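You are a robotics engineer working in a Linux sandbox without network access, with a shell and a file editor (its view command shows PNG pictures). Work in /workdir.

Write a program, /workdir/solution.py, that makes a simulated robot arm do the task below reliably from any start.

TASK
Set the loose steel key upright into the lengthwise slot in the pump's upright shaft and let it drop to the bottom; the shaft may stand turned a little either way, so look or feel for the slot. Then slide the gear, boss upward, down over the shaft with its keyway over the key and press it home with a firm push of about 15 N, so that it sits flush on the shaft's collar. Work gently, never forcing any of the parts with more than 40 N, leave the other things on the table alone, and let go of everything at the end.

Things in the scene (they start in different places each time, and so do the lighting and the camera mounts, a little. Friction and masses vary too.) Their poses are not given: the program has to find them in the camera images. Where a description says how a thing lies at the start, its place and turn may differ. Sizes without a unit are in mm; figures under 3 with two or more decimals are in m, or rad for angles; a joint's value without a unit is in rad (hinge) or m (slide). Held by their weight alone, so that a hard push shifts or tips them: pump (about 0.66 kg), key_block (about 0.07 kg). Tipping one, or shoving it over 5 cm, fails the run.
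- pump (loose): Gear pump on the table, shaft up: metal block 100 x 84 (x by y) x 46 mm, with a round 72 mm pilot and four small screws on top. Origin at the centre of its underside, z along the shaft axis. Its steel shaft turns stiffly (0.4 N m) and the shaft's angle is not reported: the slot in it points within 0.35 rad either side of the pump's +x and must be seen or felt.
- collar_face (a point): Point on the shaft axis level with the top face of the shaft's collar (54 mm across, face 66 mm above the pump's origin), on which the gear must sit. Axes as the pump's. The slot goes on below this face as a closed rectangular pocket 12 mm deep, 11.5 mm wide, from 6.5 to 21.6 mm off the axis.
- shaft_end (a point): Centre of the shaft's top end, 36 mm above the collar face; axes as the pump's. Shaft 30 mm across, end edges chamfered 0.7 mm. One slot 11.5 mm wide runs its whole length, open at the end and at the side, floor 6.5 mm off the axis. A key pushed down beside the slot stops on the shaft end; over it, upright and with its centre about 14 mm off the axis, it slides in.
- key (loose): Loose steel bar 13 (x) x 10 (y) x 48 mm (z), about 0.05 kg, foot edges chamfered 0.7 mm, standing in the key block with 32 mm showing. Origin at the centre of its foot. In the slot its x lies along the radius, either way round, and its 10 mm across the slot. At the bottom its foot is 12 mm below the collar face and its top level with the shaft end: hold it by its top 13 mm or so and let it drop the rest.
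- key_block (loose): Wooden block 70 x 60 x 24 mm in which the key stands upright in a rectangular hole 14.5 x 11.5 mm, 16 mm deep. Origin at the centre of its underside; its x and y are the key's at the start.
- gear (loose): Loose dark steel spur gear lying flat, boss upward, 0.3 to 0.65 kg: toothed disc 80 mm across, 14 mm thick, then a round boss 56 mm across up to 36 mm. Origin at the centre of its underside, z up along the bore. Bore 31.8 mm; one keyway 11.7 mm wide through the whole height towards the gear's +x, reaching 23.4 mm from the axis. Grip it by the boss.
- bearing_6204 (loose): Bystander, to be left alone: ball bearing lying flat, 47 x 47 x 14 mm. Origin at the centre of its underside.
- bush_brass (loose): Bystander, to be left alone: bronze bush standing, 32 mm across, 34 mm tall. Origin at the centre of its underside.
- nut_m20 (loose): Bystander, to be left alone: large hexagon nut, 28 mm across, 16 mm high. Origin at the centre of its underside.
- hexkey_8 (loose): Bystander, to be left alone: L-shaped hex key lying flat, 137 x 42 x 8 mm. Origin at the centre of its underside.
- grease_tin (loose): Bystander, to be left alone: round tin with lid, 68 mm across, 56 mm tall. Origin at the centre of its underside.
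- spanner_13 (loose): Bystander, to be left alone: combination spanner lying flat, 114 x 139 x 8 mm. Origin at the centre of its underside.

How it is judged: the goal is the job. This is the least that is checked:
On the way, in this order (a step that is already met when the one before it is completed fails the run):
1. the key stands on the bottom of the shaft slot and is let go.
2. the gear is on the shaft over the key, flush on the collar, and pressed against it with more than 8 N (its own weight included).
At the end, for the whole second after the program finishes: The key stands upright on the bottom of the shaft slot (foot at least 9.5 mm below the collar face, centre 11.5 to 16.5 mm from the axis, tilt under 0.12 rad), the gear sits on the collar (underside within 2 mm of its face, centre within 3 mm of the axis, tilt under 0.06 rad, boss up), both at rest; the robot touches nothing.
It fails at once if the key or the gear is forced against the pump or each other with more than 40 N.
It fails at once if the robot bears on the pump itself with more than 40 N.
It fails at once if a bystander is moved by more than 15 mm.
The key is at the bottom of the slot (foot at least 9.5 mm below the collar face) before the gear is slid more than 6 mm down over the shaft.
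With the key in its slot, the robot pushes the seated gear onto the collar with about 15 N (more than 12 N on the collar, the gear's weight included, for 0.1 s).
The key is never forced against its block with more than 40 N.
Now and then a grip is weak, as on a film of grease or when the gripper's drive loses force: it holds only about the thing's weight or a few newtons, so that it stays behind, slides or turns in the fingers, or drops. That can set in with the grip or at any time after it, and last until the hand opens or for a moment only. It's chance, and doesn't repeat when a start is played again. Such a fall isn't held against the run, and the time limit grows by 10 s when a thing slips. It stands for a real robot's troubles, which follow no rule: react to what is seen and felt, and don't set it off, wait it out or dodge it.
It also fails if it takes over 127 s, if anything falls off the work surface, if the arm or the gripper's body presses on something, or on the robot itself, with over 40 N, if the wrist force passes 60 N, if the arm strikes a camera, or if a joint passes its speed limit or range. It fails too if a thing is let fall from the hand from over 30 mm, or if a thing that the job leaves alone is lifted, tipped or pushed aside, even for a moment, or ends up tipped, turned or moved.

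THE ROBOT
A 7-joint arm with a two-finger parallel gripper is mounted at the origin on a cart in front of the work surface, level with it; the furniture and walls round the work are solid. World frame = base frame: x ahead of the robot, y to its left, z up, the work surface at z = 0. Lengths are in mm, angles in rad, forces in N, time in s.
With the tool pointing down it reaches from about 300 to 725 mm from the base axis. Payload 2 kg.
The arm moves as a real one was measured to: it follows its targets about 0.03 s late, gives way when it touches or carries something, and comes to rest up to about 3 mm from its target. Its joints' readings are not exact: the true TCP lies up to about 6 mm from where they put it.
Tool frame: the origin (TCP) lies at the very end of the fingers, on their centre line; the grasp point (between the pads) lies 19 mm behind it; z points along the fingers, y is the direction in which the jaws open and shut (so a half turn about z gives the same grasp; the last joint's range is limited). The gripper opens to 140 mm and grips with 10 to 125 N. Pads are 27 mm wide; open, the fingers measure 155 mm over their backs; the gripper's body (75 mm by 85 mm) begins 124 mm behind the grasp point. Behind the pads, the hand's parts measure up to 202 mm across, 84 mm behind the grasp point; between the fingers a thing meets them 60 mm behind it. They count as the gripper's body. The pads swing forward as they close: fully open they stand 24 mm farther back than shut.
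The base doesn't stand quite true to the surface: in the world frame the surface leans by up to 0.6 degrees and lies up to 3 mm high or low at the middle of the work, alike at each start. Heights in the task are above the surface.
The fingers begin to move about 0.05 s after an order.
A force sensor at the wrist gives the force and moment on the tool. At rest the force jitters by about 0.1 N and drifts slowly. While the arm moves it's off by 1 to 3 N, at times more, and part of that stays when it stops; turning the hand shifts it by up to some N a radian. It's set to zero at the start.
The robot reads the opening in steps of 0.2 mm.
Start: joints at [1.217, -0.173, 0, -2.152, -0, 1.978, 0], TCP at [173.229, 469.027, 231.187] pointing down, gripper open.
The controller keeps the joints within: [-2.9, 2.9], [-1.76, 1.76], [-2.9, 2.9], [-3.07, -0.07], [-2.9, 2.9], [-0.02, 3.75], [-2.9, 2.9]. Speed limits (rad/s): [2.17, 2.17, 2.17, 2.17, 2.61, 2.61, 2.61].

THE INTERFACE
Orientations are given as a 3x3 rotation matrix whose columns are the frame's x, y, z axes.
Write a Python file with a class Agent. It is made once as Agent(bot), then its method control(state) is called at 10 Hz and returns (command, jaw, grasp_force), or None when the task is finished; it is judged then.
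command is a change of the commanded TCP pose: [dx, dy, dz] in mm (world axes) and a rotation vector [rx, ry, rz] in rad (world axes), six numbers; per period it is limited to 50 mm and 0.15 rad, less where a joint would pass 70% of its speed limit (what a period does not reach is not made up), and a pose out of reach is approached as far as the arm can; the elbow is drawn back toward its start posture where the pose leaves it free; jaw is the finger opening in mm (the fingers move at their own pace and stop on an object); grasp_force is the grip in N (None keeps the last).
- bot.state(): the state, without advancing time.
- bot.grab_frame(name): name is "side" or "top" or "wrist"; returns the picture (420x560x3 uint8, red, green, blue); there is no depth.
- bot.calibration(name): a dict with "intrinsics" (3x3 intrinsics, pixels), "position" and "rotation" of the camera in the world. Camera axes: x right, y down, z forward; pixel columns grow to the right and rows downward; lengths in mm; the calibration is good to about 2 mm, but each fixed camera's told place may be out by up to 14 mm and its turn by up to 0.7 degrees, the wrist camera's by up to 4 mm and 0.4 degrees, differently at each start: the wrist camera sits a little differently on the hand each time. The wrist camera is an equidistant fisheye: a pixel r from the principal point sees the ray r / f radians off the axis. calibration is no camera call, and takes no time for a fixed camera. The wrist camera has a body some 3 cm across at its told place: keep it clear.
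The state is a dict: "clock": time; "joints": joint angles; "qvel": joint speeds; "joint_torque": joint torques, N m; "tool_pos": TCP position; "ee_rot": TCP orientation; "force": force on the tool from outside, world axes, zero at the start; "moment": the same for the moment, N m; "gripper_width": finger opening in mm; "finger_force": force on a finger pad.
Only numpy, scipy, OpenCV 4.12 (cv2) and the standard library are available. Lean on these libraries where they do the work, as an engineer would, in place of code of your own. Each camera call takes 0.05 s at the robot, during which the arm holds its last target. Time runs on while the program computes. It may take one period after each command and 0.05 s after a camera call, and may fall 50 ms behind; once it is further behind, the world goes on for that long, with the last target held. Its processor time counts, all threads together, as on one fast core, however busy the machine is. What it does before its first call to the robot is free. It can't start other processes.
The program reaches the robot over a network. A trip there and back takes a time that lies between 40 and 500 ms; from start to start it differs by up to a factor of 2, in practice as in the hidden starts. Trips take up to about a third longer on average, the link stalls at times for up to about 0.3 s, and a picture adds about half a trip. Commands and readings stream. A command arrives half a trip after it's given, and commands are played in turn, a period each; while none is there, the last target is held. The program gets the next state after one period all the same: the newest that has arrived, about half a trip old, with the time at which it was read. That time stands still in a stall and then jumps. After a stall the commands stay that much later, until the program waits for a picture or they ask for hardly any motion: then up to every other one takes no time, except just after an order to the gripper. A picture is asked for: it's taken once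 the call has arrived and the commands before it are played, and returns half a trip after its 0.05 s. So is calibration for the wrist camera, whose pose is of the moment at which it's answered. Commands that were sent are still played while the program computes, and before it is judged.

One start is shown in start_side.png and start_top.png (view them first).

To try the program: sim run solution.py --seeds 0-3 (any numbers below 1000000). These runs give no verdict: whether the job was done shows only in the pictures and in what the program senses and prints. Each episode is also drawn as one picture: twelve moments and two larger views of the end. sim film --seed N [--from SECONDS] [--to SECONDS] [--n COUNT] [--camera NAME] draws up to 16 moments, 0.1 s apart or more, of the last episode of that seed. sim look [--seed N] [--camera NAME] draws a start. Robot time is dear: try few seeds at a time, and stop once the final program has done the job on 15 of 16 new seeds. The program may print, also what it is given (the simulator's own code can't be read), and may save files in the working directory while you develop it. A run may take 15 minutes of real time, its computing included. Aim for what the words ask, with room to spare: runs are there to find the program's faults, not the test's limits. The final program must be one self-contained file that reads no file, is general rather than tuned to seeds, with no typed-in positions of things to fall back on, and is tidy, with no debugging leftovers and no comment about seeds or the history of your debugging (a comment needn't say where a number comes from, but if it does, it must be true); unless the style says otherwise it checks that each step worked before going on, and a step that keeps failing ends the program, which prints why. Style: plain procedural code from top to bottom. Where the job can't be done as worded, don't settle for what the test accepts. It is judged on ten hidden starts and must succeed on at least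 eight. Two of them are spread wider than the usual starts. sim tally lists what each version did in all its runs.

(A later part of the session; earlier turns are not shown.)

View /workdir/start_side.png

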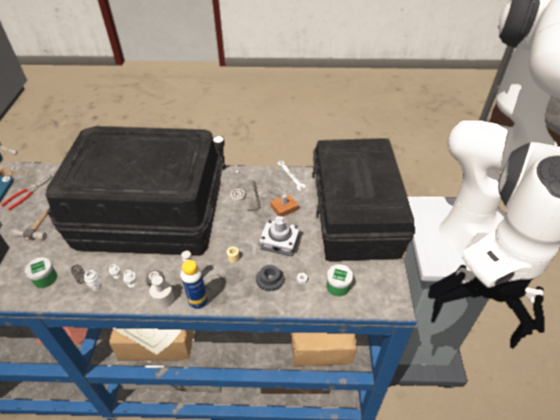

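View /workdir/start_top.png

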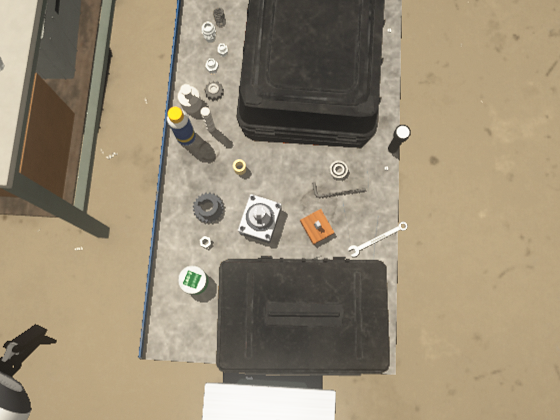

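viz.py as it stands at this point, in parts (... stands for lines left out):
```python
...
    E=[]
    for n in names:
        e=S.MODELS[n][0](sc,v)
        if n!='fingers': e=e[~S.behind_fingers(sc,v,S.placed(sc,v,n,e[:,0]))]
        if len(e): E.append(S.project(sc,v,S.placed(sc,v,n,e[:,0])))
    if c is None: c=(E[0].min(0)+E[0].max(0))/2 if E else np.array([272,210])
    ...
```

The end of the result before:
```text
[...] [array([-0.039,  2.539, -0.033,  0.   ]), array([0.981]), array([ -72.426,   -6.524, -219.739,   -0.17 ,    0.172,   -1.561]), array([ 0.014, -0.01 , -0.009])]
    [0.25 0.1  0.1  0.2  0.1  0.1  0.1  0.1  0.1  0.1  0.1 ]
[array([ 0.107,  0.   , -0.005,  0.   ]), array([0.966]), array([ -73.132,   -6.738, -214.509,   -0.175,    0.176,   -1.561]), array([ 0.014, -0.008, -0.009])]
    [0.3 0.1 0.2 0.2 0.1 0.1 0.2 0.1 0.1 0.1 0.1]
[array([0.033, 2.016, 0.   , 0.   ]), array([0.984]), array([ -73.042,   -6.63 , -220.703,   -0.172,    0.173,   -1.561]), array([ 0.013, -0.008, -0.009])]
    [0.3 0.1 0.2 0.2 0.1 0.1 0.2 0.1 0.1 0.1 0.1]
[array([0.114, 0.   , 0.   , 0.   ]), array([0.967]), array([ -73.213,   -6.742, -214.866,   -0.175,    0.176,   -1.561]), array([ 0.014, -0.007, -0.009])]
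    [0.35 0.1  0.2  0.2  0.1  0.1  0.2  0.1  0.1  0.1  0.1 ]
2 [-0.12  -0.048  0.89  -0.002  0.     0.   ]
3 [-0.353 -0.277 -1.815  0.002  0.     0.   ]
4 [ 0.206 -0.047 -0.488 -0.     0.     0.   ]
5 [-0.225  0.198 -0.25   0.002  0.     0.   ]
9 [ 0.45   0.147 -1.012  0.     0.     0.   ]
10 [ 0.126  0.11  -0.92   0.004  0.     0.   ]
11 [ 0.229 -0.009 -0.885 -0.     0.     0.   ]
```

```bash
cd /workdir; python3 an.py 1 24.5 31 | awk '{print $1,$(NF-2),$(NF-1)}' | uniq -f1 | head; python3 - <<'E'
s=open('solution.py').read()
s=s[:s.index('# ---------------------------------------------------------------- moving and sensing')]
s=s.replace('''                "red": (red / 255) ** 2,
''','''                "red": (red / 255) ** 2,
                "blue": (blue / 255) ** 2,
''')
s=s.replace('''    """How far the finger tips stand behind the TCP: they swing on links 100 mm long."""
    return 99.9 - np.sqrt(100.0 ** 2 - (jaw / 2 - 5) ** 2)''','''    """How far behind the TCP the camera sees the finger tips, which swing back as they open."""
    return 105.0 - np.sqrt(102.5 ** 2 - (jaw / 2 - 5) ** 2)''')
s=s.replace('''    hole = np.vstack([BORE_EDGES, KEYWAY_EDGES])
    edges = np.vstack([silhouette(TOOTH_EDGES, to_local(gear, eye), 0, DISC_Z),
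                       silhouette(hole, to_local(gear, eye), 0, BOSS_Z)])
    return edges[~behind_gear(gear, eye, to_world(gear, edges[:, 0] + 0.5 * bright_side(edges)))]
''','''    hole = silhouette(np.vstack([BORE_EDGES, KEYWAY_EDGES]), to_local(gear, eye), 0, BOSS_Z)
    upper_rim = hole[hole[:, 0, 2] == 0, ::-1] + BOSS_Z * UP
    edges = np.vstack([silhouette(TOOTH_EDGES, to_local(gear, eye), 0, DISC_Z), hole])
    hidden = behind_gear(gear, eye, to_world(gear, edges[:, 0] + 0.5 * bright_side(edges)))
    return np.vstack([edges[~hidden], upper_rim])
''')
s=s.replace('''def find_parts(scene, top):
    """Put the rough poses of the pump, the key block and the gear into the scene."""
    def beside_pump(points):
        return in_reach(points) & (np.linalg.norm(points[..., :2] - scene["pump"][:2], axis=2) > 70)

    half_turn = np.arange(0, np.pi, 0.12)
    for name, edges, z, yaws, allowed in (("pump", PUMP_PATTERN, PLATE_Z, half_turn, in_reach),
                                          ("block", BLOCK_EDGES, BLOCK_Z, half_turn, beside_pump),
                                          ("gear", GEAR_PATTERN, DISC_Z, [0.0], beside_pump)):
        scene[name] = upright(sight_line(top.position + top.turn.T[2:], top.position, 0)[0], 0)
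        spot(scene, top, name, edges, z, 350, yaws, step=2.5, allowed=allowed)
''','''def middle_of(view):
    """The point of the work surface at which a fixed camera looks."""
    return sight_line(view.position + view.turn.T[2:], view.position, 0)[0]


def find_roughly(scene, top, name, edges, z, yaws, not_at=()):
    scene[name] = upright(middle_of(top), 0)
    spot(scene, top, name, edges, z, 350, yaws, step=2.5,
         allowed=lambda points: in_reach(points, not_at))


def find_new_bar(scene, before, after, not_at):
    """The place where something the size of the lying key has appeared between two pictures."""
    old, points = plan_view(scene, before, "blue", middle_of(before), 350, 2.5)
    new, _ = plan_view(scene, after, "blue", middle_of(before), 350, 2.5)
    colour, _ = plan_view(scene, after, "not wood", middle_of(before), 350, 2.5)
    change = np.log(np.maximum(new, 0.03) / np.maximum(old, 0.03))
    change = np.minimum(np.abs(change - np.median(change)), 0.4) * (colour > 0.6)
    scores = []
    for degrees in range(0, 180, 15):
        bar = cv2.ellipse(np.zeros((27, 27), np.float32), (13, 13), (10, 3), degrees, 0, 360, 1, -1)
        scores.append(cv2.filter2D(change, -1, bar - bar.mean()))
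    column, row = cv2.minMaxLoc(np.max(scores, axis=0) * in_reach(points, not_at))[3]
    return points[row, column]


def slot_is_filled(scene, view):
    """Seen from above, the empty slot is much darker than the shaft end beside it."""
    radii = np.linspace(9.5, 12, 4)
    points = np.array([[[r, side * y, SHAFT_Z] for r in radii for side in (-1, 1)] for y in (2, 8)])
    inside, beside = sample(view.channels["light"], project(scene, view, to_world(slot_pose(scene), points)))
    return np.percentile(inside / beside, 40) > 0.65
''')
s=s.replace('''def in_reach(points):
    return np.abs(np.hypot(points[..., 0], points[..., 1]) - 520) < 230
''','''def in_reach(points, not_at):
    """Which points the arm can about reach, leaving out some places."""
    mask = (apart(points, 0 * UP) > 290) & (apart(points, 0 * UP) < REACH + 40)
    for place in not_at:
        mask &= apart(points, place) > 40
    return mask
''')
s=s.replace('''def upright(point, yaw):''','''def apart(a, b):
    """The level distance between points or poses."""
    return np.linalg.norm(a[..., :2] - b[..., :2], axis=-1)


def upright(point, yaw):''')
s=s.replace('''            crossing = sight_line(points, eye, scene["gear"][2] + z)
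            hidden |= np.linalg.norm(crossing[:, :2] - scene["gear"][:2], axis=1) < TIP_R + 2
''','''            crossing = sight_line(points, eye, scene["gear"][2] + z)
            hidden |= apart(crossing, scene["gear"]) < TIP_R + 2
''')
a=s.index('# The robot, and how'); b=s.index('UP = np.array')
s=s[:a]+'''# The robot, and how it handles the parts.
PAD_HALF = 13.5
REACH = 715.0
GRIP_FORCE, PRESS_FORCE, TOUCH_FORCE = 36.0, 15.0, 2.5
KEY_JAW, GEAR_JAW = 30.0, 72.0
KEY_HOLD = 11.5     # length of the key between the pads
KEY_ENTRY_R = 14.4  # distance from the shaft axis at which the key is lowered
GEAR_HOLD = 15.0    # height of the TCP over the held gear's underside
LOOK_Z = 120.0      # the empty hand clears the shaft
HIGH_Z = 165.0      # the empty hand clears a part that stands on the shaft
FREE_Z = 220.0      # nothing on the bench is taller
ATTEMPTS = 4

SIDEWAYS = np.array([1, 1, 0, 1, 1, 1])
'''+s[b:]
s+='''# ---------------------------------------------------------------- moving and sensing

def hand_pose(rig):
    """The measured pose of the hand."""
    axes = rotation(rig.scene["hand error"]) @ rig.state["ee_rot"] @ POINT_DOWN
    lean = np.cross(UP, axes[:, 2]) / np.sinc(np.arccos(min(axes[2, 2], 1.0)) / np.pi)
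    x, y, _ = rotation(-lean) @ axes[:, 0]
    yaw = rig.goal[3] + wrap(np.arctan2(y, x) - rig.goal[3])
    return np.r_[rig.state["tool_pos"], yaw, lean[:2]]


def upward_force(rig):
    return rig.state["force"][2]


def tick(rig):
    """Command the goal for one period; the trim makes up for the arm's sag and friction."""
    target = rig.goal + rig.trim
    turn = cv2.Rodrigues(attitude(target) @ attitude(rig.sent).T)[0].ravel()
    command, rig.sent = np.r_[target[:3] - rig.sent[:3], turn], target
    before = rig.state["clock"]
    yield command, rig.jaw, GRIP_FORCE
    rig.fresh = bool(rig.state["clock"] > before)
    if rig.held_width and rig.state["gripper_width"] < rig.held_width - 4:
        rig.held_width = None
        raise Setback("the part slipped out of the fingers")


def hold(rig, periods):
    """Keep the goal until this many new readings have come."""
    while periods > 0:
        yield from tick(rig)
        periods -= rig.fresh


def move(rig, pose, speed=300.0):
    """Go straight to a pose, easing in and out."""
    start, change = rig.goal, pose - rig.goal
    distance, turn, lean = np.linalg.norm(change[:3]), abs(change[3]), np.linalg.norm(change[4:])
    duration = max(distance / speed, turn / 1.4, turn / 1.7 + distance / 750) + lean / 0.8
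    steps = np.convolve(np.ones(int(10 * duration) + 1), [1, 2, 2, 2, 1])
    for share in np.cumsum(steps) / steps.sum():
        rig.goal = start + share * change
        yield from tick(rig)


def travel(rig, pose, z=LOOK_Z):
    """Go up to at least z, across, and down."""
    z = max(z, rig.goal[2], pose[2])
    for corner in (at_height(rig.goal, z), at_height(pose, z), pose):
        if not np.allclose(corner, rig.goal):
            yield from move(rig, corner)


def settle(rig):
    """Wait until the readings show the arm at rest."""
    yield from hold(rig, 6)
    for _ in range(10):
        if np.abs(rig.state["qvel"]).max() < 0.01:
            break
        yield from hold(rig, 1)


def line_up(rig):
    """Take out what the arm, in free air, stands beside its goal."""
    yield from settle(rig)
    rig.trim = rig.trim + (rig.goal - hand_pose(rig)) * SIDEWAYS
    yield from tick(rig)


def look(rig):
    """Come to rest and take a wrist picture."""
    yield from hold(rig, 3)
    for _ in range(3):
        picture = rig.bot.grab_frame("wrist")
        rig.state = state = rig.bot.state()
        if np.abs(state["qvel"]).max() < 0.01:
            break
    rig.trim = rig.sent - hand_pose(rig)
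    return make_view(picture, rig.intrinsics, state["tool_pos"], state["ee_rot"],
                     state["gripper_width"])


def look_down_on(rig, point, yaw, z=LOOK_Z):
    yield from travel(rig, viewpoint(rig, point, z, yaw, rig.jaw))
    return (yield from look(rig))


def fixed_view(rig, name):
    camera = rig.bot.calibration(name)
    return make_view(rig.bot.grab_frame(name), camera["intrinsics"], camera["position"],
                     camera["rotation"])


def survey(rig):
    """Take the arm back to where it started, out of the top camera's way, for a new picture."""
    yield from travel(rig, rig.home)
    return fixed_view(rig, "top")


def feel_down(rig, z, rest, guided_z=-np.inf):
    """Lower the hand to z; True if it touches something first. rest is the force in free air.

    The goal runs only a few mm below the hand, which bounds the force however late the readings
    come. Below guided_z the held part is guided by its seat, so the hand is no longer steered.
    """
    waited = 0
    for period in range(150):
        hand = hand_pose(rig)
        if upward_force(rig) - rest > TOUCH_FORCE:
            rig.goal = at_height(rig.goal, hand[2] - 0.5)
            return True
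        waited += rig.fresh and rig.goal[2] <= z
        if hand[2] < z + 1 or waited > 10:
            return False
        if hand[2] > guided_z and period > 5 and rig.fresh:
            rig.trim = rig.trim + 0.1 * (rig.goal - hand) * SIDEWAYS
        lead = 4.0 if hand[2] > guided_z else 7.5
        rig.goal = at_height(rig.goal, max(z, hand[2] - lead, rig.goal[2] - lead / 6))
        yield from tick(rig)
    raise Setback("the hand does not go down")


def touch_down(rig, pose, what, clearance=6.0, depth=8.0, z=LOOK_Z):
    """Bring the hand over a pose and lower it until it touches; returns the height felt."""
    yield from travel(rig, at_height(pose, pose[2] + clearance), z)
    yield from line_up(rig)
    if not (yield from feel_down(rig, pose[2] - depth, upward_force(rig))):
        raise Setback(f"the {what} is not felt where it was seen")
    return hand_pose(rig)[2]


def wiggle_in(rig, z, twist):
    """Rub a lightly pressed part round in a growing spiral; True once the hand sinks below z."""
    centre = at_height(rig.goal, z - 1.2)
    for step in range(70):
        angle, growth = 0.45 * step, min(1.0, 0.25 + step / 70)
        rig.goal = centre + growth * upright(3 * heading(angle), twist * np.sin(0.62 * angle))
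        yield from tick(rig)
        if hand_pose(rig)[2] < z:
            rig.goal = np.r_[hand_pose(rig)[:2], centre[2], hand_pose(rig)[3], centre[4:]]
            yield from hold(rig, 6)
            return True
    rig.goal = centre
    return False


def insert(rig, rim_z, enough_z, end_z, rest, twist):
    """Lower a held part into place, feeling for the way where it catches.

    With the hand at rim_z the part meets the shaft end; it must get to enough_z and aims for end_z.
    """
    guided_z = rim_z - 2.5
    for _ in range(3):
        yield from feel_down(rig, end_z, rest, guided_z)
        guided_z = height = hand_pose(rig)[2]
        if height < enough_z:
            return
        print(f"the part catches {rim_z - height:.1f} mm in; feeling for the way")
        if not (yield from wiggle_in(rig, height - 1.3, twist)):
            break
    raise Setback("the part does not go in")


def release(rig, jaw):
    rig.held_width, rig.jaw = None, jaw
    yield from hold(rig, 3)


def grip(rig, width):
    """Close on a part of this width. The fingers give, so the opening reads a little less."""
    opening = rig.jaw
    for _ in range(3):
        rig.jaw = 0.0
        yield from hold(rig, 6)
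        for _ in range(8):
            before = rig.state["gripper_width"]
            yield from hold(rig, 1)
            if before < opening - 3 and abs(rig.state["gripper_width"] - before) < 0.3:
                break
        if not -5.5 < rig.state["gripper_width"] - width < 2:
            raise Setback(f"the fingers closed to {rig.state['gripper_width']:.1f}, not {width} mm")
        if rig.state["finger_force"] > 0.6 * GRIP_FORCE:
            rig.held_width = rig.state["gripper_width"]
            return
        print("the grip is weak; gripping anew")
        yield from release(rig, opening)
    raise Setback("the grip stays weak")


def in_hand(rig, point):
    """Where a point of a part just gripped lies in the hand, once the jaws have centred it."""
    return to_local(hand_pose(rig), point) * [1, 0, 1]


def carrying(pose, offset):
    """The hand pose, turned like pose, that brings the point at offset in the hand to pose."""
    return np.r_[to_world(pose, -offset), pose[3:]]


# ---------------------------------------------------------------- the pump

def measure_pump(rig):
    """Find the pump and its slot, and with the same pictures calibrate the wrist camera."""
    scene, views = rig.scene, []
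    for z, yaw, jaw in ((230, 0.9, 140), (LOOK_Z, 1.3, 40), (LOOK_Z, 0, 140), (LOOK_Z, -1.3, 40)):
        rig.jaw = jaw
        yield from move(rig, viewpoint(rig, scene["pump"], z, bearing(scene["pump"]) + yaw, jaw))
        views.append((yield from look(rig)))
        if len(views) == 1:
            spot(scene, views[0], "pump", PUMP_PATTERN, PLATE_Z, 50, np.arange(-0.2, 0.21, 0.04))
            fit(scene, [(views[0], "pump")], {"pump": [5, 5, 3, 0.05, 0, 0]})
    fingers = [(view, "fingers") for view in views]
    sightings = fingers + [(view, "pump") for view in views]
    camera = {"mount": [3, 3, 3, 0.015, 0.015, 0.01], "zoom": [0.015], "hand error": [0.006] * 3}
    fit(scene, fingers, {"mount": [3, 3, 3, 0.01, 0.01, 0.005]}, (16, 12, 8, 4))
    fit(scene, sightings, {**camera, "pump": [9, 9, 5, 0.05, 0.007, 0.007]}, (8, 5, 3, 2, 1.5))
    confirm(scene, views, "fingers", 0.7)
    confirm(scene, views, "pump", 0.6)
    rig.trim = rig.sent - hand_pose(rig)

    turns = np.arange(-0.44, 0.45, 0.04)
    best_guess(scene, views, "slot", np.r_[turns, turns + np.pi][:, None])
    fit(scene, [(view, "slot") for view in views], {"slot": [0.1]}, (2, 1.5))
    confirm(scene, views, "slot", 0.6)

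    rig.jaw = 0.0
    rig.shaft_end = yield from touch_down(rig, on_shaft_end(rig, 0.0), "shaft end")


def recheck_pump(rig, z):
    """Look whether the pump has been nudged; returns the view."""
    scene = rig.scene
    view = yield from look_down_on(rig, scene["pump"], wrap(slot_pose(scene)[3], np.pi), z)
    spot(scene, view, "pump", PUMP_PATTERN, PLATE_Z, 50, np.arange(-0.3, 0.31, 0.05))
    fit(scene, [(view, "pump")], {"pump": [3, 3, 0, 0.05, 0, 0]})
    return view


def on_shaft_end(rig, yaw, radius=-3.0):
    """A pose on the shaft end, radius toward the slot: by default amid its flat part."""
    point = to_world(slot_pose(rig.scene), [radius, 0, SHAFT_Z])
    return level(rig, np.r_[point[:2], rig.shaft_end or point[2]], yaw)


# ---------------------------------------------------------------- the key

def slot_mouth(rig):
    return roomier_way_round(rig, on_shaft_end(rig, slot_pose(rig.scene)[3], KEY_ENTRY_R))


def key_is_in_block(rig):
    """Measure the block, and the key if it stands there."""
    scene = rig.scene
    rig.jaw = 0.0
    view = yield from look_down_on(rig, scene["block"], wrap(scene["block"][3], np.pi))
    spot(scene, view, "block", BLOCK_EDGES, BLOCK_Z, 50, np.arange(-0.3, 0.31, 0.04))
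    fit(scene, [(view, "block")], {"block": [3, 3, 2, 0.05, 0, 0]}, (5, 3, 1.5))
    scene["key"] = np.r_[to_world(scene["block"], BLOCK_HOLE_Z * UP), scene["block"][3:]]
    fit(scene, [(view, "key")], {"key": [1, 1, 0, 0.03, 0, 0]})
    return agreement(scene, view, "key") > 0.5


def pull_key(rig):
    """Feel the top of the key in its block, grip it, and see how it sits in the fingers."""
    scene = rig.scene
    top = level(rig, to_world(scene["key"], KEY_LENGTH * UP), scene["key"][3])
    top = roomier_way_round(rig, top)
    rig.jaw = 0.0
    top[2] = yield from touch_down(rig, top, "key")
    yield from move(rig, at_height(top, top[2] + 4))
    yield from release(rig, KEY_JAW)
    yield from move(rig, at_height(top, top[2] - KEY_HOLD))
    yield from line_up(rig)
    yield from grip(rig, KEY_Y)
    rig.foot = in_hand(rig, to_world(top, -KEY_LENGTH * UP))
    yield from move(rig, at_height(rig.goal, rig.goal[2] + 6))
    view = yield from look(rig)
    scene["key"] = np.r_[to_world(hand_pose(rig), rig.foot), hand_pose(rig)[3:]]
    fit(scene, [(view, "key")], {"key": [1, 1, 0, 0, 0, 0]})
    confirm(scene, [view], "key", 0.4)
    rig.foot = in_hand(rig, scene["key"][:3])


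def confirm_key_down(rig):
    """Shut the fingers just over the shaft end: they must meet nothing."""
    rig.jaw = 0.0
    for _ in range(14):
        yield from hold(rig, 1)
        if rig.state["gripper_width"] < 3:
            return
    rig.held_width = rig.state["gripper_width"]
    raise Setback("the key has not dropped to the bottom of the slot")


def slot_key(rig):
    """Carry the held key to the slot, lower it in and let it drop."""
    scene = rig.scene
    rim = carrying(slot_mouth(rig), rig.foot)
    yield from travel(rig, at_height(rim, rim[2] + 12))
    view = yield from look(rig)
    rest = upward_force(rig)
    fit(scene, [(view, "pump"), (view, "slot")], {"pump": [0.5, 0.5, 0, 0, 0, 0]})
    rim = carrying(slot_mouth(rig), rig.foot)
    yield from move(rig, at_height(rim, rim[2] + 3))
    yield from line_up(rig)
    yield from insert(rig, rim[2], rig.shaft_end + 3.5, rig.shaft_end + 1, rest, 0.0)
    against_floor = rig.goal - upright(1.2 * heading(slot_pose(scene)[3]), 0)
    yield from move(rig, at_height(against_floor, rig.shaft_end + 1))
    yield from release(rig, KEY_JAW)
    yield from hold(rig, 2)
    yield from confirm_key_down(rig)
    if not slot_is_filled(scene, (yield from recheck_pump(rig, LOOK_Z))):
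        raise Setback("the key is not in the slot")


def pick_up_fallen_key(rig):
    """Find the key where it lies and grip it across its middle."""
    scene = rig.scene
    point = find_new_bar(scene, rig.first_top, (yield from survey(rig)), rig.searched)
    rig.jaw = 24.0
    view = yield from look_down_on(rig, point, 0.0)
    floor = rig.shaft_end - SHAFT_Z
    for name, half_size, height in (("block", (35, 30), BLOCK_Z), ("pump", (50, 42), PLATE_Z)):
        raised = sight_line(point[None], rig.first_top.position, height)[0]
        if np.all(np.abs(to_local(rig.first_seen[name], raised)[:2]) < half_size):
            floor += height
    score, top, yaw = search(scene, view, "blue", LYING_KEY_PATTERN, np.r_[point[:2], floor + KEY_X],
                             45, np.arange(0, np.pi, 0.05))
    if score < 0.4:
        rig.searched.append(point)
        raise Setback("the fallen key is not to be seen")
    grasp = roomier_way_round(rig, level(rig, np.r_[top[:2], floor], yaw))
    floor = yield from touch_down(rig, grasp, "ground by the key", clearance=18)
    yield from move(rig, at_height(rig.goal, floor + 2))
    yield from grip(rig, (KEY_X + KEY_Y) / 2)


def set_on_shaft_end(rig, pose, z, depth=8.0):
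    """Put the held key down and lift the open fingers off it."""
    yield from touch_down(rig, pose, "shaft end", depth=depth, z=z)
    yield from hold(rig, 2)
    yield from release(rig, KEY_JAW)
    yield from move(rig, at_height(rig.goal, rig.goal[2] + 30))


def upend_key(rig, width):
    """Stand a key that is held level on the shaft end.

    It is laid there, gripped by one end with the hand leaning 45 degrees toward that end, and
    set down again with the hand leaning 45 degrees the other way.
    """
    outward = bearing(rig.scene["pump"])
    place = on_shaft_end(rig, outward + np.copysign(np.pi / 2, rig.goal[3] - outward))
    lean = np.r_[0, 0, 0, 0, np.pi / 4 * heading(place[3] + np.pi / 2)[:2]]
    yield from set_on_shaft_end(rig, place, LOOK_Z)
    yield from travel(rig, np.r_[to_world(place, [7.5, 0, 10.5]), place[3:]] + lean)
    yield from line_up(rig)
    yield from grip(rig, width)
    rig.foot = in_hand(rig, to_world(place, [-KEY_LENGTH / 2, 0, (KEY_X + KEY_Y - width) / 2]))
    yield from set_on_shaft_end(rig, carrying(place - lean, rig.foot), rig.shaft_end + KEY_LENGTH)


def regrip_key(rig, width):
    """Centre the key that stands on the shaft end by gripping it both ways, and keep hold."""
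    same, across = rig.goal[3], rig.goal[3] - np.copysign(np.pi / 2, rig.goal[3])
    yaws = (same, across) if width == KEY_X else (across, same)
    for yaw, size in zip(yaws, (KEY_X, KEY_Y)):
        yield from release(rig, KEY_JAW)
        yield from travel(rig, carrying(on_shaft_end(rig, yaw), (KEY_HOLD - KEY_LENGTH) * UP))
        yield from line_up(rig)
        yield from grip(rig, size)
    rig.foot = in_hand(rig, on_shaft_end(rig, 0.0)[:3])


def set_key(rig):
    if not (yield from key_is_in_block(rig)):
        raise Setback("the key is not in its block")
    yield from pull_key(rig)
    yield from slot_key(rig)


def set_key_again(rig):
    """Find out where the key has got to, and go on from there."""
    if rig.held_width:
        width = KEY_Y
        pose = carrying(on_shaft_end(rig, rig.goal[3]), rig.foot)
        yield from set_on_shaft_end(rig, pose, HIGH_Z, depth=KEY_LENGTH)
    else:
        yield from release(rig, KEY_JAW)
        if apart(rig.goal, rig.scene["pump"]) < 90:
            if slot_is_filled(rig.scene, (yield from recheck_pump(rig, HIGH_Z))):
                yield from travel(rig, at_height(slot_mouth(rig), rig.shaft_end + 1.5))
                yield from confirm_key_down(rig)
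                return
        if (yield from key_is_in_block(rig)):
            yield from pull_key(rig)
            yield from slot_key(rig)
            return
        yield from pick_up_fallen_key(rig)
        width = KEY_X if rig.held_width > KEY_Y - 1.2 else KEY_Y
        yield from upend_key(rig, width)
    yield from regrip_key(rig, width)
    yield from slot_key(rig)


# ---------------------------------------------------------------- the gear

def look_for_gear(rig, point, heights, z=LOOK_Z):
    """Search round a point for the gear lying at one of the heights; returns the view, or None."""
    scene = rig.scene
    rig.jaw = GEAR_JAW
    view = yield from look_down_on(rig, point, 0.0, z)
    _, centre, yaw = max((search(scene, view, "red", TOOTH_EDGES, np.r_[point[:2], height + DISC_Z],
                                 70, np.arange(6) * PITCH / 6) for height in heights),
                         key=lambda found: found[0])
    scene["gear"] = level(rig, centre - DISC_Z * UP, yaw)
    fit_gear(scene, [view])
    return view if agreement(scene, view, "gear") > 0.45 else None


def gear_grasp(rig):
    """The grasp that leaves most room where the gear lies and, once it is turned, on the shaft."""
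    scene, options = rig.scene, []
    shortest = wrap(slot_pose(scene)[3] - scene["gear"][3])
    for turn in (shortest, shortest - np.copysign(2 * np.pi, shortest)):
        for yaw in np.arange(-3, 3.01, 0.15):
            take = level(rig, to_world(scene["gear"], GEAR_HOLD * UP), yaw)
            place = level(rig, to_world(scene["pump"], (COLLAR_Z + GEAR_HOLD) * UP), yaw + turn)
            effort = 3 * abs(turn) + abs(yaw - rig.goal[3]) + 0.3 * (yaw + turn) ** 2
            options.append((crowding(rig, take, GEAR_JAW) + crowding(rig, place, GEAR_JAW) + effort,
                            take))
    return min(options, key=lambda option: option[0])[1]


def grip_gear(rig, above):
    """Look at the gear again from close by and grip its boss; returns the empty hand's force."""
    scene = rig.scene
    grasp = gear_grasp(rig)
    yield from travel(rig, at_height(grasp, scene["gear"][2] + BOSS_Z + 6))
    close = yield from look(rig)
    empty = upward_force(rig)
    fit_gear(scene, [above, close])
    confirm(scene, [above, close], "gear", 0.45)
    yield from move(rig, level(rig, to_world(scene["gear"], GEAR_HOLD * UP), grasp[3]))
    yield from hold(rig, 2)
    yield from grip(rig, 2 * BOSS_R)
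    return empty


def slide_gear_on(rig):
    """Carry the gripped gear over the shaft, line it up by sight and lower it to the collar."""
    scene = rig.scene
    offset, twist = in_hand(rig, scene["gear"][:3]), scene["gear"][3] - hand_pose(rig)[3]
    outward = bearing(scene["pump"])
    rim = carrying(on_shaft_end(rig, outward + wrap(slot_pose(scene)[3] - twist - outward), 0), offset)
    yield from travel(rig, at_height(rim, rim[2] + 18))
    view = yield from look(rig)
    hand, rest = hand_pose(rig), upward_force(rig)
    best_guess(scene, [view], "gear", [np.r_[to_world(hand, offset - sag * UP), hand[3] + twist, hand[4:]]
                                       for sag in range(0, 16, 2)])
    fit(scene, [(view, "gear")], {"gear": [1, 1, 1, 0.05, 0.01, 0.01]}, (4, 2, 1.5))
    confirm(scene, [view], "gear", 0.35)
    fit(scene, [(view, "pump")], {"pump": [0.5, 0.5, 0, 0, 0, 0]})
    yaw = hand[3] + wrap(slot_pose(scene)[3] - scene["gear"][3])
    rim = carrying(on_shaft_end(rig, yaw, 0), to_local(hand, scene["gear"][:3]))
    yield from move(rig, at_height(rim, rim[2] + 4))
    yield from line_up(rig)
    seat_z = rim[2] - (SHAFT_Z - COLLAR_Z)
    yield from insert(rig, rim[2], seat_z + 5, seat_z - 5, rest, 0.1)


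def press_home(rig, empty):
    """Push down with the pressing force for half a second, then ease off."""
    steady = 0
    for _ in range(120):
        lack = PRESS_FORCE - (upward_force(rig) - empty)
        steady = steady + rig.fresh if abs(lack) < 2 else 0
        if steady >= 5:
            yield from move(rig, at_height(rig.goal, hand_pose(rig)[2] - 2))
            return
        rig.goal = at_height(rig.goal, rig.goal[2] - 0.04 * lack * rig.fresh)
        yield from tick(rig)
    raise Setback("the pressing force is not reached")


def mount_gear_from(rig, view):
    scene = rig.scene
    empty = yield from grip_gear(rig, view)
    on_shaft = apart(scene["gear"], scene["pump"]) < 20
    if not on_shaft:
        rig.gear_rest = rig.goal
    if not on_shaft or scene["gear"][2] > rig.shaft_end - 10:
        yield from slide_gear_on(rig)
    yield from press_home(rig, empty)
    yield from release(rig, GEAR_JAW)

    view = yield from look_down_on(rig, scene["pump"], rig.goal[3])
    seat = scene["gear"] = level(rig, to_world(scene["pump"], COLLAR_Z * UP), slot_pose(scene)[3])
    fit(scene, [(view, "gear")], {"gear": [2, 2, 2, 0.05, 0, 0]}, (5, 3, 1.5))
    if agreement(scene, view, "gear") < 0.35 or np.linalg.norm((scene["gear"] - seat)[:3]) > 8:
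        raise Setback("the gear is not seen on the collar")


def mount_gear(rig):
    point = rig.scene["gear"]
    view = yield from look_for_gear(rig, point, [rig.shaft_end - SHAFT_Z])
    if view is None:
        rig.searched.append(point)
        raise Setback("the gear is not lying flat where it seemed to be")
    yield from mount_gear_from(rig, view)


def mount_gear_again(rig):
    """Find out where the gear has got to, and go on from there."""
    scene = rig.scene
    if rig.held_width:
        yield from touch_down(rig, rig.gear_rest, "table", clearance=18, z=HIGH_Z - 25)
    yield from release(rig, GEAR_JAW)
    if apart(rig.goal, scene["pump"]) > 90:
        view = yield from look_for_gear(rig, hand_pose(rig), [rig.shaft_end - SHAFT_Z])
    else:
        yield from recheck_pump(rig, HIGH_Z)
        view = yield from look_for_gear(rig, scene["pump"], rig.shaft_end - np.arange(0, 37, 6), HIGH_Z)
    if view is None:
        top = yield from survey(rig)
        find_roughly(scene, top, "gear", GEAR_PATTERN, DISC_Z, [0], [scene["pump"]] + rig.searched)
        yield from recheck_pump(rig, HIGH_Z)
        yield from mount_gear(rig)
    else:
        yield from mount_gear_from(rig, view)


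# ---------------------------------------------------------------- the job

def get_bearings(rig):
    """Read the calibrations and find the parts and the furniture with the fixed cameras."""
    camera = rig.bot.calibration("wrist")
    top, side = fixed_view(rig, "top"), fixed_view(rig, "side")
    rig.state = rig.bot.state()
    axes = np.array(rig.state["ee_rot"])
    scene = {"zoom": np.ones(1), "hand error": np.zeros(3),
             "mount": np.r_[axes.T @ (camera["position"] - rig.state["tool_pos"]),
                            cv2.Rodrigues(axes.T @ camera["rotation"])[0].ravel()]}
    rig.scene, rig.intrinsics = scene, camera["intrinsics"]
    rig.home = rig.goal = rig.sent = hand_pose(rig)
    rig.furniture = [(view, furniture_gaps(view)) for view in (top, side)]
    half_turn = np.arange(0, np.pi, 0.12)
    find_roughly(scene, top, "pump", PUMP_PATTERN, PLATE_Z, half_turn)
    find_roughly(scene, top, "block", BLOCK_EDGES, BLOCK_Z, half_turn)
    find_roughly(scene, top, "gear", GEAR_PATTERN, DISC_Z, [0], [scene["pump"], scene["block"]])
    rig.first_top, rig.first_seen = top, dict(scene)


def persist(rig, title, step, step_again):
    """Run a step, and after a setback its second form, until it works or too often has not."""
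    rig.searched = []
    for attempt in range(ATTEMPTS):
        try:
            yield from (step_again if attempt else step)(rig)
        except Setback as setback:
            print(f"{rig.state['clock']:.1f} s, {title}: {setback}")
        else:
            print(f"{rig.state['clock']:.1f} s, {title}: done")
            return
    raise Setback(f"{title} failed {ATTEMPTS} times")


def job(rig):
    try:
        get_bearings(rig)
        yield from persist(rig, "measuring the pump", measure_pump, measure_pump)
        yield from persist(rig, "setting the key", set_key, set_key_again)
        yield from persist(rig, "mounting the gear", mount_gear, mount_gear_again)
    except Setback as setback:
        print(f"giving up: {setback}")


class Agent:
    def __init__(self, bot):
        cv2.setNumThreads(1)
        self.rig = SimpleNamespace(bot=bot, goal=np.zeros(6), trim=np.zeros(6), jaw=140.0,
                                   held_width=None, shaft_end=None, fresh=True)
        self.commands = job(self.rig)

    def control(self, state):
        self.rig.state = state
        return next(self.commands, None)
'''
s=s.replace('''    return np.r_[scene["pump"][:3], scene["slot"], scene["pump"][4:]]''','''    return scene["pump"] + upright(0 * UP, scene["slot"])''')
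s=s.replace('''def apart(a, b):''','''def bearing(point):
    return np.arctan2(point[1], point[0])


def apart(a, b):''')
s=s.replace("abs(pose[3] - np.arctan2(pose[1], pose[0]))","abs(pose[3] - bearing(pose))")
s=s.replace('''def viewpoint(rig''','''def roomier_way_round(rig, pose):
    """Of the key grasps half a turn apart, the one with most room and least wrist turn."""
    poses = [level(rig, pose[:3], wrap(pose[3], np.pi) + turn) for turn in (0, -np.pi, np.pi)]
    return min(poses, key=lambda option: crowding(rig, option, KEY_JAW) + 5 * abs(option[3]))


def viewpoint(rig''')
s=s.replace('''def in_reach(''','''def fit_gear(scene, views):
    """Fit the gear by its teeth, then tell from its hole which tooth gap the keyway faces."""
    sightings = [(view, "gear") for view in views]
    fit(scene, sightings, {"gear": [3, 3, 2, 0.05, 0, 0]})
    best_guess(scene, views, "gear",
               [scene["gear"] + upright(0 * UP, tooth * PITCH) for tooth in range(TEETH)])
    fit(scene, sightings, {"gear": [1, 1, 1, 0.05, 0, 0]}, (1.5,))


def in_reach(''')
s=s.replace('''

def tip_rise''','''LYING_KEY_PATTERN = outline(rectangle(KEY_LENGTH / 2, (KEY_X + KEY_Y) / 4)[::-1], step=1, margin=1)


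def tip_rise''')
s=s.replace('''    scene = rig.scene
    rig.jaw = 0.0
    view = yield from look_down_on(rig, scene["block"]''','''    scene = rig.scene
    yield from move(rig, at_height(rig.goal, max(rig.goal[2], LOOK_Z)))
    rig.jaw = 50.0
    view = yield from look_down_on(rig, scene["block"]''')
s=s.replace('''between = (outward < -2) & (x < 60) & (view.jaw > 20)
    return ~between & (x > -PAD_HALF - 6 + np.clip((outward - 9) / 2, 0, 18))''','''between = (outward < -1) & (x < 60) & (view.jaw > 20 or name == "key")
    return ~between & (x > -PAD_HALF - 6 + np.clip((outward - 9) / 2, 0, 18))''')
s=s.replace('''def behind_fingers(scene, view, points):
    in_hand = (points - view.position) @ hand_axes(scene, view)
    x, y, _ = sight_line(in_hand,''','''def behind_fingers(scene, view, name, points):
    """Which points of a model the fingers hide, or the key that they hold."""
    points = (placed(scene, view, name, points) - view.position) @ hand_axes(scene, view)
    x, y, _ = sight_line(points,''')
s=s.replace("behind_fingers(scene, view, placed(scene, view, name, edges[:, 0]))","behind_fingers(scene, view, name, edges[:, 0])")
open('solution.py','w').write(s)
E
sed -i 's/S.behind_fingers(sc,v,S.placed(sc,v,n,e\[:,0\]))/S.behind_fingers(sc,v,n,e[:,0])/' viz.py
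sed -i 's/sheet(T)/sheet([cv2.resize(t,(380,380),interpolation=cv2.INTER_AREA) for t in T],5)/' an.py
cat > sm.py <<'E'
from an import *
T=[]
for s in sys.argv[1:]:
    R=load(s);V=R['V'];print('== seed',s,'scores',R['scores'])
    for t,f,sg,b,sc in R['fits'][2:]:
        k=list(b)[-1]
        print('  %.1f'%t,f,k,(sc[k]-b[k]).round(2)[:4],[round(float(S.agreement(sc,V[i],n)),2) for i,n in sg],end='')
        if 'zoom' in b: print(sc['zoom'],sc['hand error'],sc['pump'],end='')
        if f=='fit_gear' and abs(sc[k]-b[k])[:2].max()<9:
            print(np.sort([sum(S.agreement({**sc,'gear':sc['gear']+S.upright(0*S.UP,j*S.PITCH)},V[i],'gear') for i,n in sg) for j in range(24)])[-3:],end='')
        print()
        if f in('pull_key','slot_key','recheck_pump','mount_gear_from') or (f=='slide_gear_on' and k=='pump'):
            T.append(tile(S,sc,V[sg[0][0]],{'slide_gear_on':['gear','pump']}.get(f,[n for i,n in sg]),size=380,txt=f'{s} {f}'))
    L=R['log']; ins=[l for l in L if 'insert' in l[3]]
    for nm in('slot_key','slide_gear'):
        F=np.array([l[0]['force'] for l in ins if nm in l[3]])
        if len(F): print('  ',nm,'max dF',abs(F-F[0]).max(0),'dur',len(F)/10)
    print('   felt',[round(a[0]['tool_pos'][2],1).item() for a,b in zip(L,L[1:]) if 'feel_down' in a[3] and 'feel_down' not in b[3]], 'weak',[round(l[0]['clock'],1) for l in L if 0.5<l[0]['finger_force']<25 and l[0]['gripper_width']>3][::8])
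sheet(T,5)
E
bash go.sh 2-5; python3 sm.py 2 3 4 5
```

View /workdir/m.png

```text
24.58 36.1 0
24.68 35.2 0
24.78 11.6 0
24.87 7.6 39
27.78 9.0 17
27.89 9.4 9
seed 2: ran (65.23 s, 1.27 s of it while the program computed)
  peaks (forces smoothed over 0.04 s; joint_speed as a share of its limit): {'wrist_N': 14.75, 'joint_speed': 0.53}
  printed:
    REC d/r1719145.pkl
    16.3 s, measuring the pump: done
    40.3 s, setting the key: done
    63.8 s, mounting the gear: done
seed 3: ran (63.37 s, 1.27 s of it while the program computed)
  peaks (forces smoothed over 0.04 s; joint_speed as a share of its limit): {'wrist_N': 15.1, 'joint_speed': 0.48}
  printed:
    REC d/r1726946.pkl
    15.7 s, measuring the pump: done
    40.0 s, setting the key: done
    61.9 s, mounting the gear: done
seed 4: ran (67.65 s, 1.26 s of it while the program computed)
  peaks (forces smoothed over 0.04 s; joint_speed as a share of its limit): {'wrist_N': 14.65, 'joint_speed': 0.57}
  printed:
    REC d/r1693828.pkl
    17.1 s, measuring the pump: done
    42.9 s, setting the key: done
    66.2 s, mounting the gear: done
seed 5: ran (87.44 s, 1.58 s of it while the program computed)
  peaks (forces smoothed over 0.04 s; joint_speed as a share of its limit): {'wrist_N': 14.83, 'joint_speed': 0.59}
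  printed:
    REC d/r1701391.pkl
    16.6 s, measuring the pump: done
    29.3 s, setting the key: the part slipped out of the fingers
    54.4 s, setting the key: done
    61.9 s, mounting the gear: the part slipped out of the fingers
    85.9 s, mounting the gear: done
seed 2 drawn, picture: /workdir/pics/film_9_2.png
seed 3 drawn, picture: /workdir/pics/film_9_3.png
seed 4 drawn, picture: /workdir/pics/film_9_4.png
seed 5 drawn, picture: /workdir/pics/film_9_5.png
4 run
== seed 2 scores [0.87, 0.93, 0.49, 0.93, 0.92, 0.94, 0.51]
  11.9 measure_pump pump [1.99 0.79 1.84 0.01] [1.0, 1.0, 0.98, 0.98, 1.0, 0.96, 0.95, 1.0][0.986] [ 0.013 -0.01  -0.002] [652.772 -10.226  -0.615   2.735   0.005  -0.006]
  11.9 measure_pump slot [0.02] [1.0, 0.78, 0.91, 1.0]
  18.5 key_is_in_block block [ 0.38 -0.07  3.33 -0.02] [1.0]
  18.5 key_is_in_block key [-0.07  0.26  0.   -0.01] [1.0]
  27.2 pull_key key [-1.62  0.39  0.    0.  ] [0.45]
  29.8 slot_key pump [ 0.63 -0.13  0.    0.  ] [0.99, 1.0]
  40.3 recheck_pump pump [0.34 0.05 0.   0.  ] [0.99]
  42.4 fit_gear gear [-0.29 -0.04  4.66 -0.02] [0.74][0.693 0.706 0.744]
  42.4 fit_gear gear [ 0.01 -0.    0.44 -0.  ] [0.75][0.696 0.71  0.748]
  44.7 fit_gear gear [-0.43 -0.07 -3.95 -0.  ] [0.75, 0.78][1.38  1.388 1.53 ]
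  44.7 fit_gear gear [-0.07 -0.02 -0.37 -0.  ] [0.74, 0.8][1.386 1.413 1.542]
  50.4 slide_gear_on gear [ 0.29 -0.2   2.25  0.  ] [0.97]
  50.4 slide_gear_on pump [-0.4   0.69  0.    0.  ] [0.99]
  63.8 mount_gear_from gear [ 0.24 -0.49  3.24  0.  ] [0.78]
   slot_key max dF [0.505 0.504 0.615] dur 5.0
   slide_gear max dF [0.472 0.389 2.231] dur 4.8
   felt [101.4, 54.2, 105.0, 81.3] weak []
== seed 3 scores [0.87, 0.9, 0.78, 0.86, 0.78, 0.8, 0.87]
  11.4 measure_pump pump [ 0.6   3.33 -0.79  0.  ] [0.91, 1.0, 1.0, 1.0, 0.94, 0.97, 0.95, 0.94][0.988] [ 0.008 -0.012  0.002] [626.095  73.742  -1.389   0.088   0.005  -0.   ]
  11.4 measure_pump slot [0.01] [1.0, 0.92, 1.0, 0.97]
  18.2 key_is_in_block block [ 1.06 -0.19  0.9  -0.01] [1.0]
  18.2 key_is_in_block key [-0.64  0.08  0.    0.  ] [1.0]
  27.1 pull_key key [-0.1   0.02  0.    0.  ] [0.5]
  29.9 slot_key pump [0.5  0.98 0.   0.  ] [0.98, 1.0]
  40.0 recheck_pump pump [-1.19  0.33  0.    0.  ] [0.92]
  41.6 fit_gear gear [-0.07 -0.18  2.89 -0.01] [0.71][0.747 0.757 0.788]
  41.6 fit_gear gear [-0.   -0.    0.19 -0.  ] [0.79][0.747 0.757 0.795]
  44.2 fit_gear gear [-0.28  0.27 -3.54 -0.  ] [0.79, 0.75][1.424 1.445 1.543]
  44.2 fit_gear gear [-0.03  0.03 -0.3  -0.  ] [0.81, 0.76][1.46  1.474 1.572]
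  49.0 slide_gear_on gear [-0.37  0.14  1.01  0.  ] [0.68]
  49.0 slide_gear_on pump [ 0.73 -0.35  0.    0.  ] [0.97]
  61.9 mount_gear_from gear [-1.24  0.01  2.64 -0.  ] [0.72]
   slot_key max dF [0.488 0.477 0.314] dur 4.2
   slide_gear max dF [0.865 0.604 0.704] dur 4.4
   felt [101.1, 55.7, 103.4, 82.9] weak []
== seed 4 scores [0.82, 0.92, 0.83, 0.93, 0.88, 0.94, 0.82]
  12.3 measure_pump pump [ 0.73  3.97  5.09 -0.  ] [0.86, 1.0, 1.0, 1.0, 1.0, 1.0, 0.97, 0.94][0.983] [ 0.011 -0.007 -0.003] [645.029  41.199  -0.631   2.723   0.003   0.001]
  12.3 measure_pump slot [-0.] [1.0, 1.0, 0.66, 0.78]
  19.6 key_is_in_block block [-0.72  0.6   3.33 -0.  ] [1.0]
  19.6 key_is_in_block key [-0.2  -0.15  0.   -0.  ] [1.0]
  28.9 pull_key key [-0.11  0.01  0.    0.  ] [0.45]
  31.7 slot_key pump [0.62 0.83 0.   0.  ] [0.98, 1.0]
  42.9 recheck_pump pump [0.37 0.15 0.   0.  ] [0.99]
  45.2 fit_gear gear [-0.57 -0.48  4.45 -0.02] [0.89][0.821 0.824 0.894]
  45.2 fit_gear gear [-0.04 -0.01  0.35 -0.  ] [0.9][0.821 0.824 0.901]
  47.3 fit_gear gear [-0.11 -0.19 -3.59 -0.  ] [0.88, 0.93][1.605 1.648 1.812]
  47.3 fit_gear gear [-0.01 -0.03 -0.35 -0.  ] [0.88, 0.94][1.61  1.653 1.82 ]
  52.9 slide_gear_on gear [ 0.55 -0.41  3.54  0.  ] [0.9]
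  52.9 slide_gear_on pump [-0.39  0.34  0.    0.  ] [1.0]
  66.2 mount_gear_from gear [ 0.07 -0.12  2.95  0.  ] [0.85]
   slot_key max dF [0.484 0.621 0.417] dur 4.8
   slide_gear max dF [0.544 0.521 2.143] dur 4.8
   felt [101.4, 55.2, 104.5, 82.1] weak []
== seed 5 scores [0.83, 0.97, 0.83, 0.94, 0.89, 0.9, 0.95, 0.84, 0.81]
  12.1 measure_pump pump [ 3.96  4.37  1.38 -0.  ] [0.75, 1.0, 1.0, 1.0, 1.0, 0.97, 0.99, 0.99][0.99] [ 0.008 -0.002 -0.007] [562.411  -3.013  -3.082   2.926  -0.006  -0.003]
  12.1 measure_pump slot [-0.01] [0.97, 0.86, 0.78, 0.78]
  19.1 key_is_in_block block [-0.2  -0.52  2.91 -0.02] [1.0]
  19.1 key_is_in_block key [-0.15 -0.28  0.    0.  ] [1.0]
  28.6 pull_key key [-1.84  0.25  0.    0.  ] [1.0]
  32.3 key_is_in_block block [ 0.06 -0.1  -0.07 -0.02] [1.0]
  32.3 key_is_in_block key [ 0.08 -0.46  0.   -0.  ] [1.0]
  41.2 pull_key key [-0.18  0.02  0.    0.  ] [0.45]
  44.0 slot_key pump [ 0.7  -0.67  0.    0.  ] [1.0, 1.0]
  54.4 recheck_pump pump [ 0.61 -0.23  0.   -0.  ] [0.96]
  56.8 fit_gear gear [-0.6   0.12  5.04  0.01] [0.81][0.811 0.835 0.891]
  56.8 fit_gear gear [-0.06 -0.    0.19  0.  ] [0.89][0.808 0.828 0.888]
  59.8 fit_gear gear [-0.31 -0.03 -1.    0.  ] [0.88, 0.97][1.693 1.703 1.854]
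  59.8 fit_gear gear [-0.02 -0.01 -0.07  0.  ] [0.88, 0.97][1.693 1.699 1.857]
  64.8 fit_gear gear [-0.16 -0.64  5.1  -0.01] [0.78][0.784 0.803 0.874]
  64.8 fit_gear gear [-0.06 -0.03  0.29 -0.  ] [0.88][0.787 0.797 0.877]
  67.7 fit_gear gear [-0.26 -0.02 -2.11  0.  ] [0.87, 0.98][1.689 1.69  1.849]
  67.7 fit_gear gear [-0.03 -0.01 -0.16 -0.  ] [0.87, 0.98][1.686 1.69  1.849]
  73.3 slide_gear_on gear [-0.12 -0.09  1.56 -0.  ] [0.9]
  73.3 slide_gear_on pump [-0.62  0.17  0.    0.  ] [0.88]
  85.9 mount_gear_from gear [ 0.8  -0.25  1.9   0.  ] [0.72]
   slot_key max dF [0.394 0.329 0.469] dur 4.4
   slide_gear max dF [0.454 0.408 0.555] dur 4.8
   felt [100.4, 56.1, 55.3, 103.0, 83.3] weak [27.4, 28.8]
```

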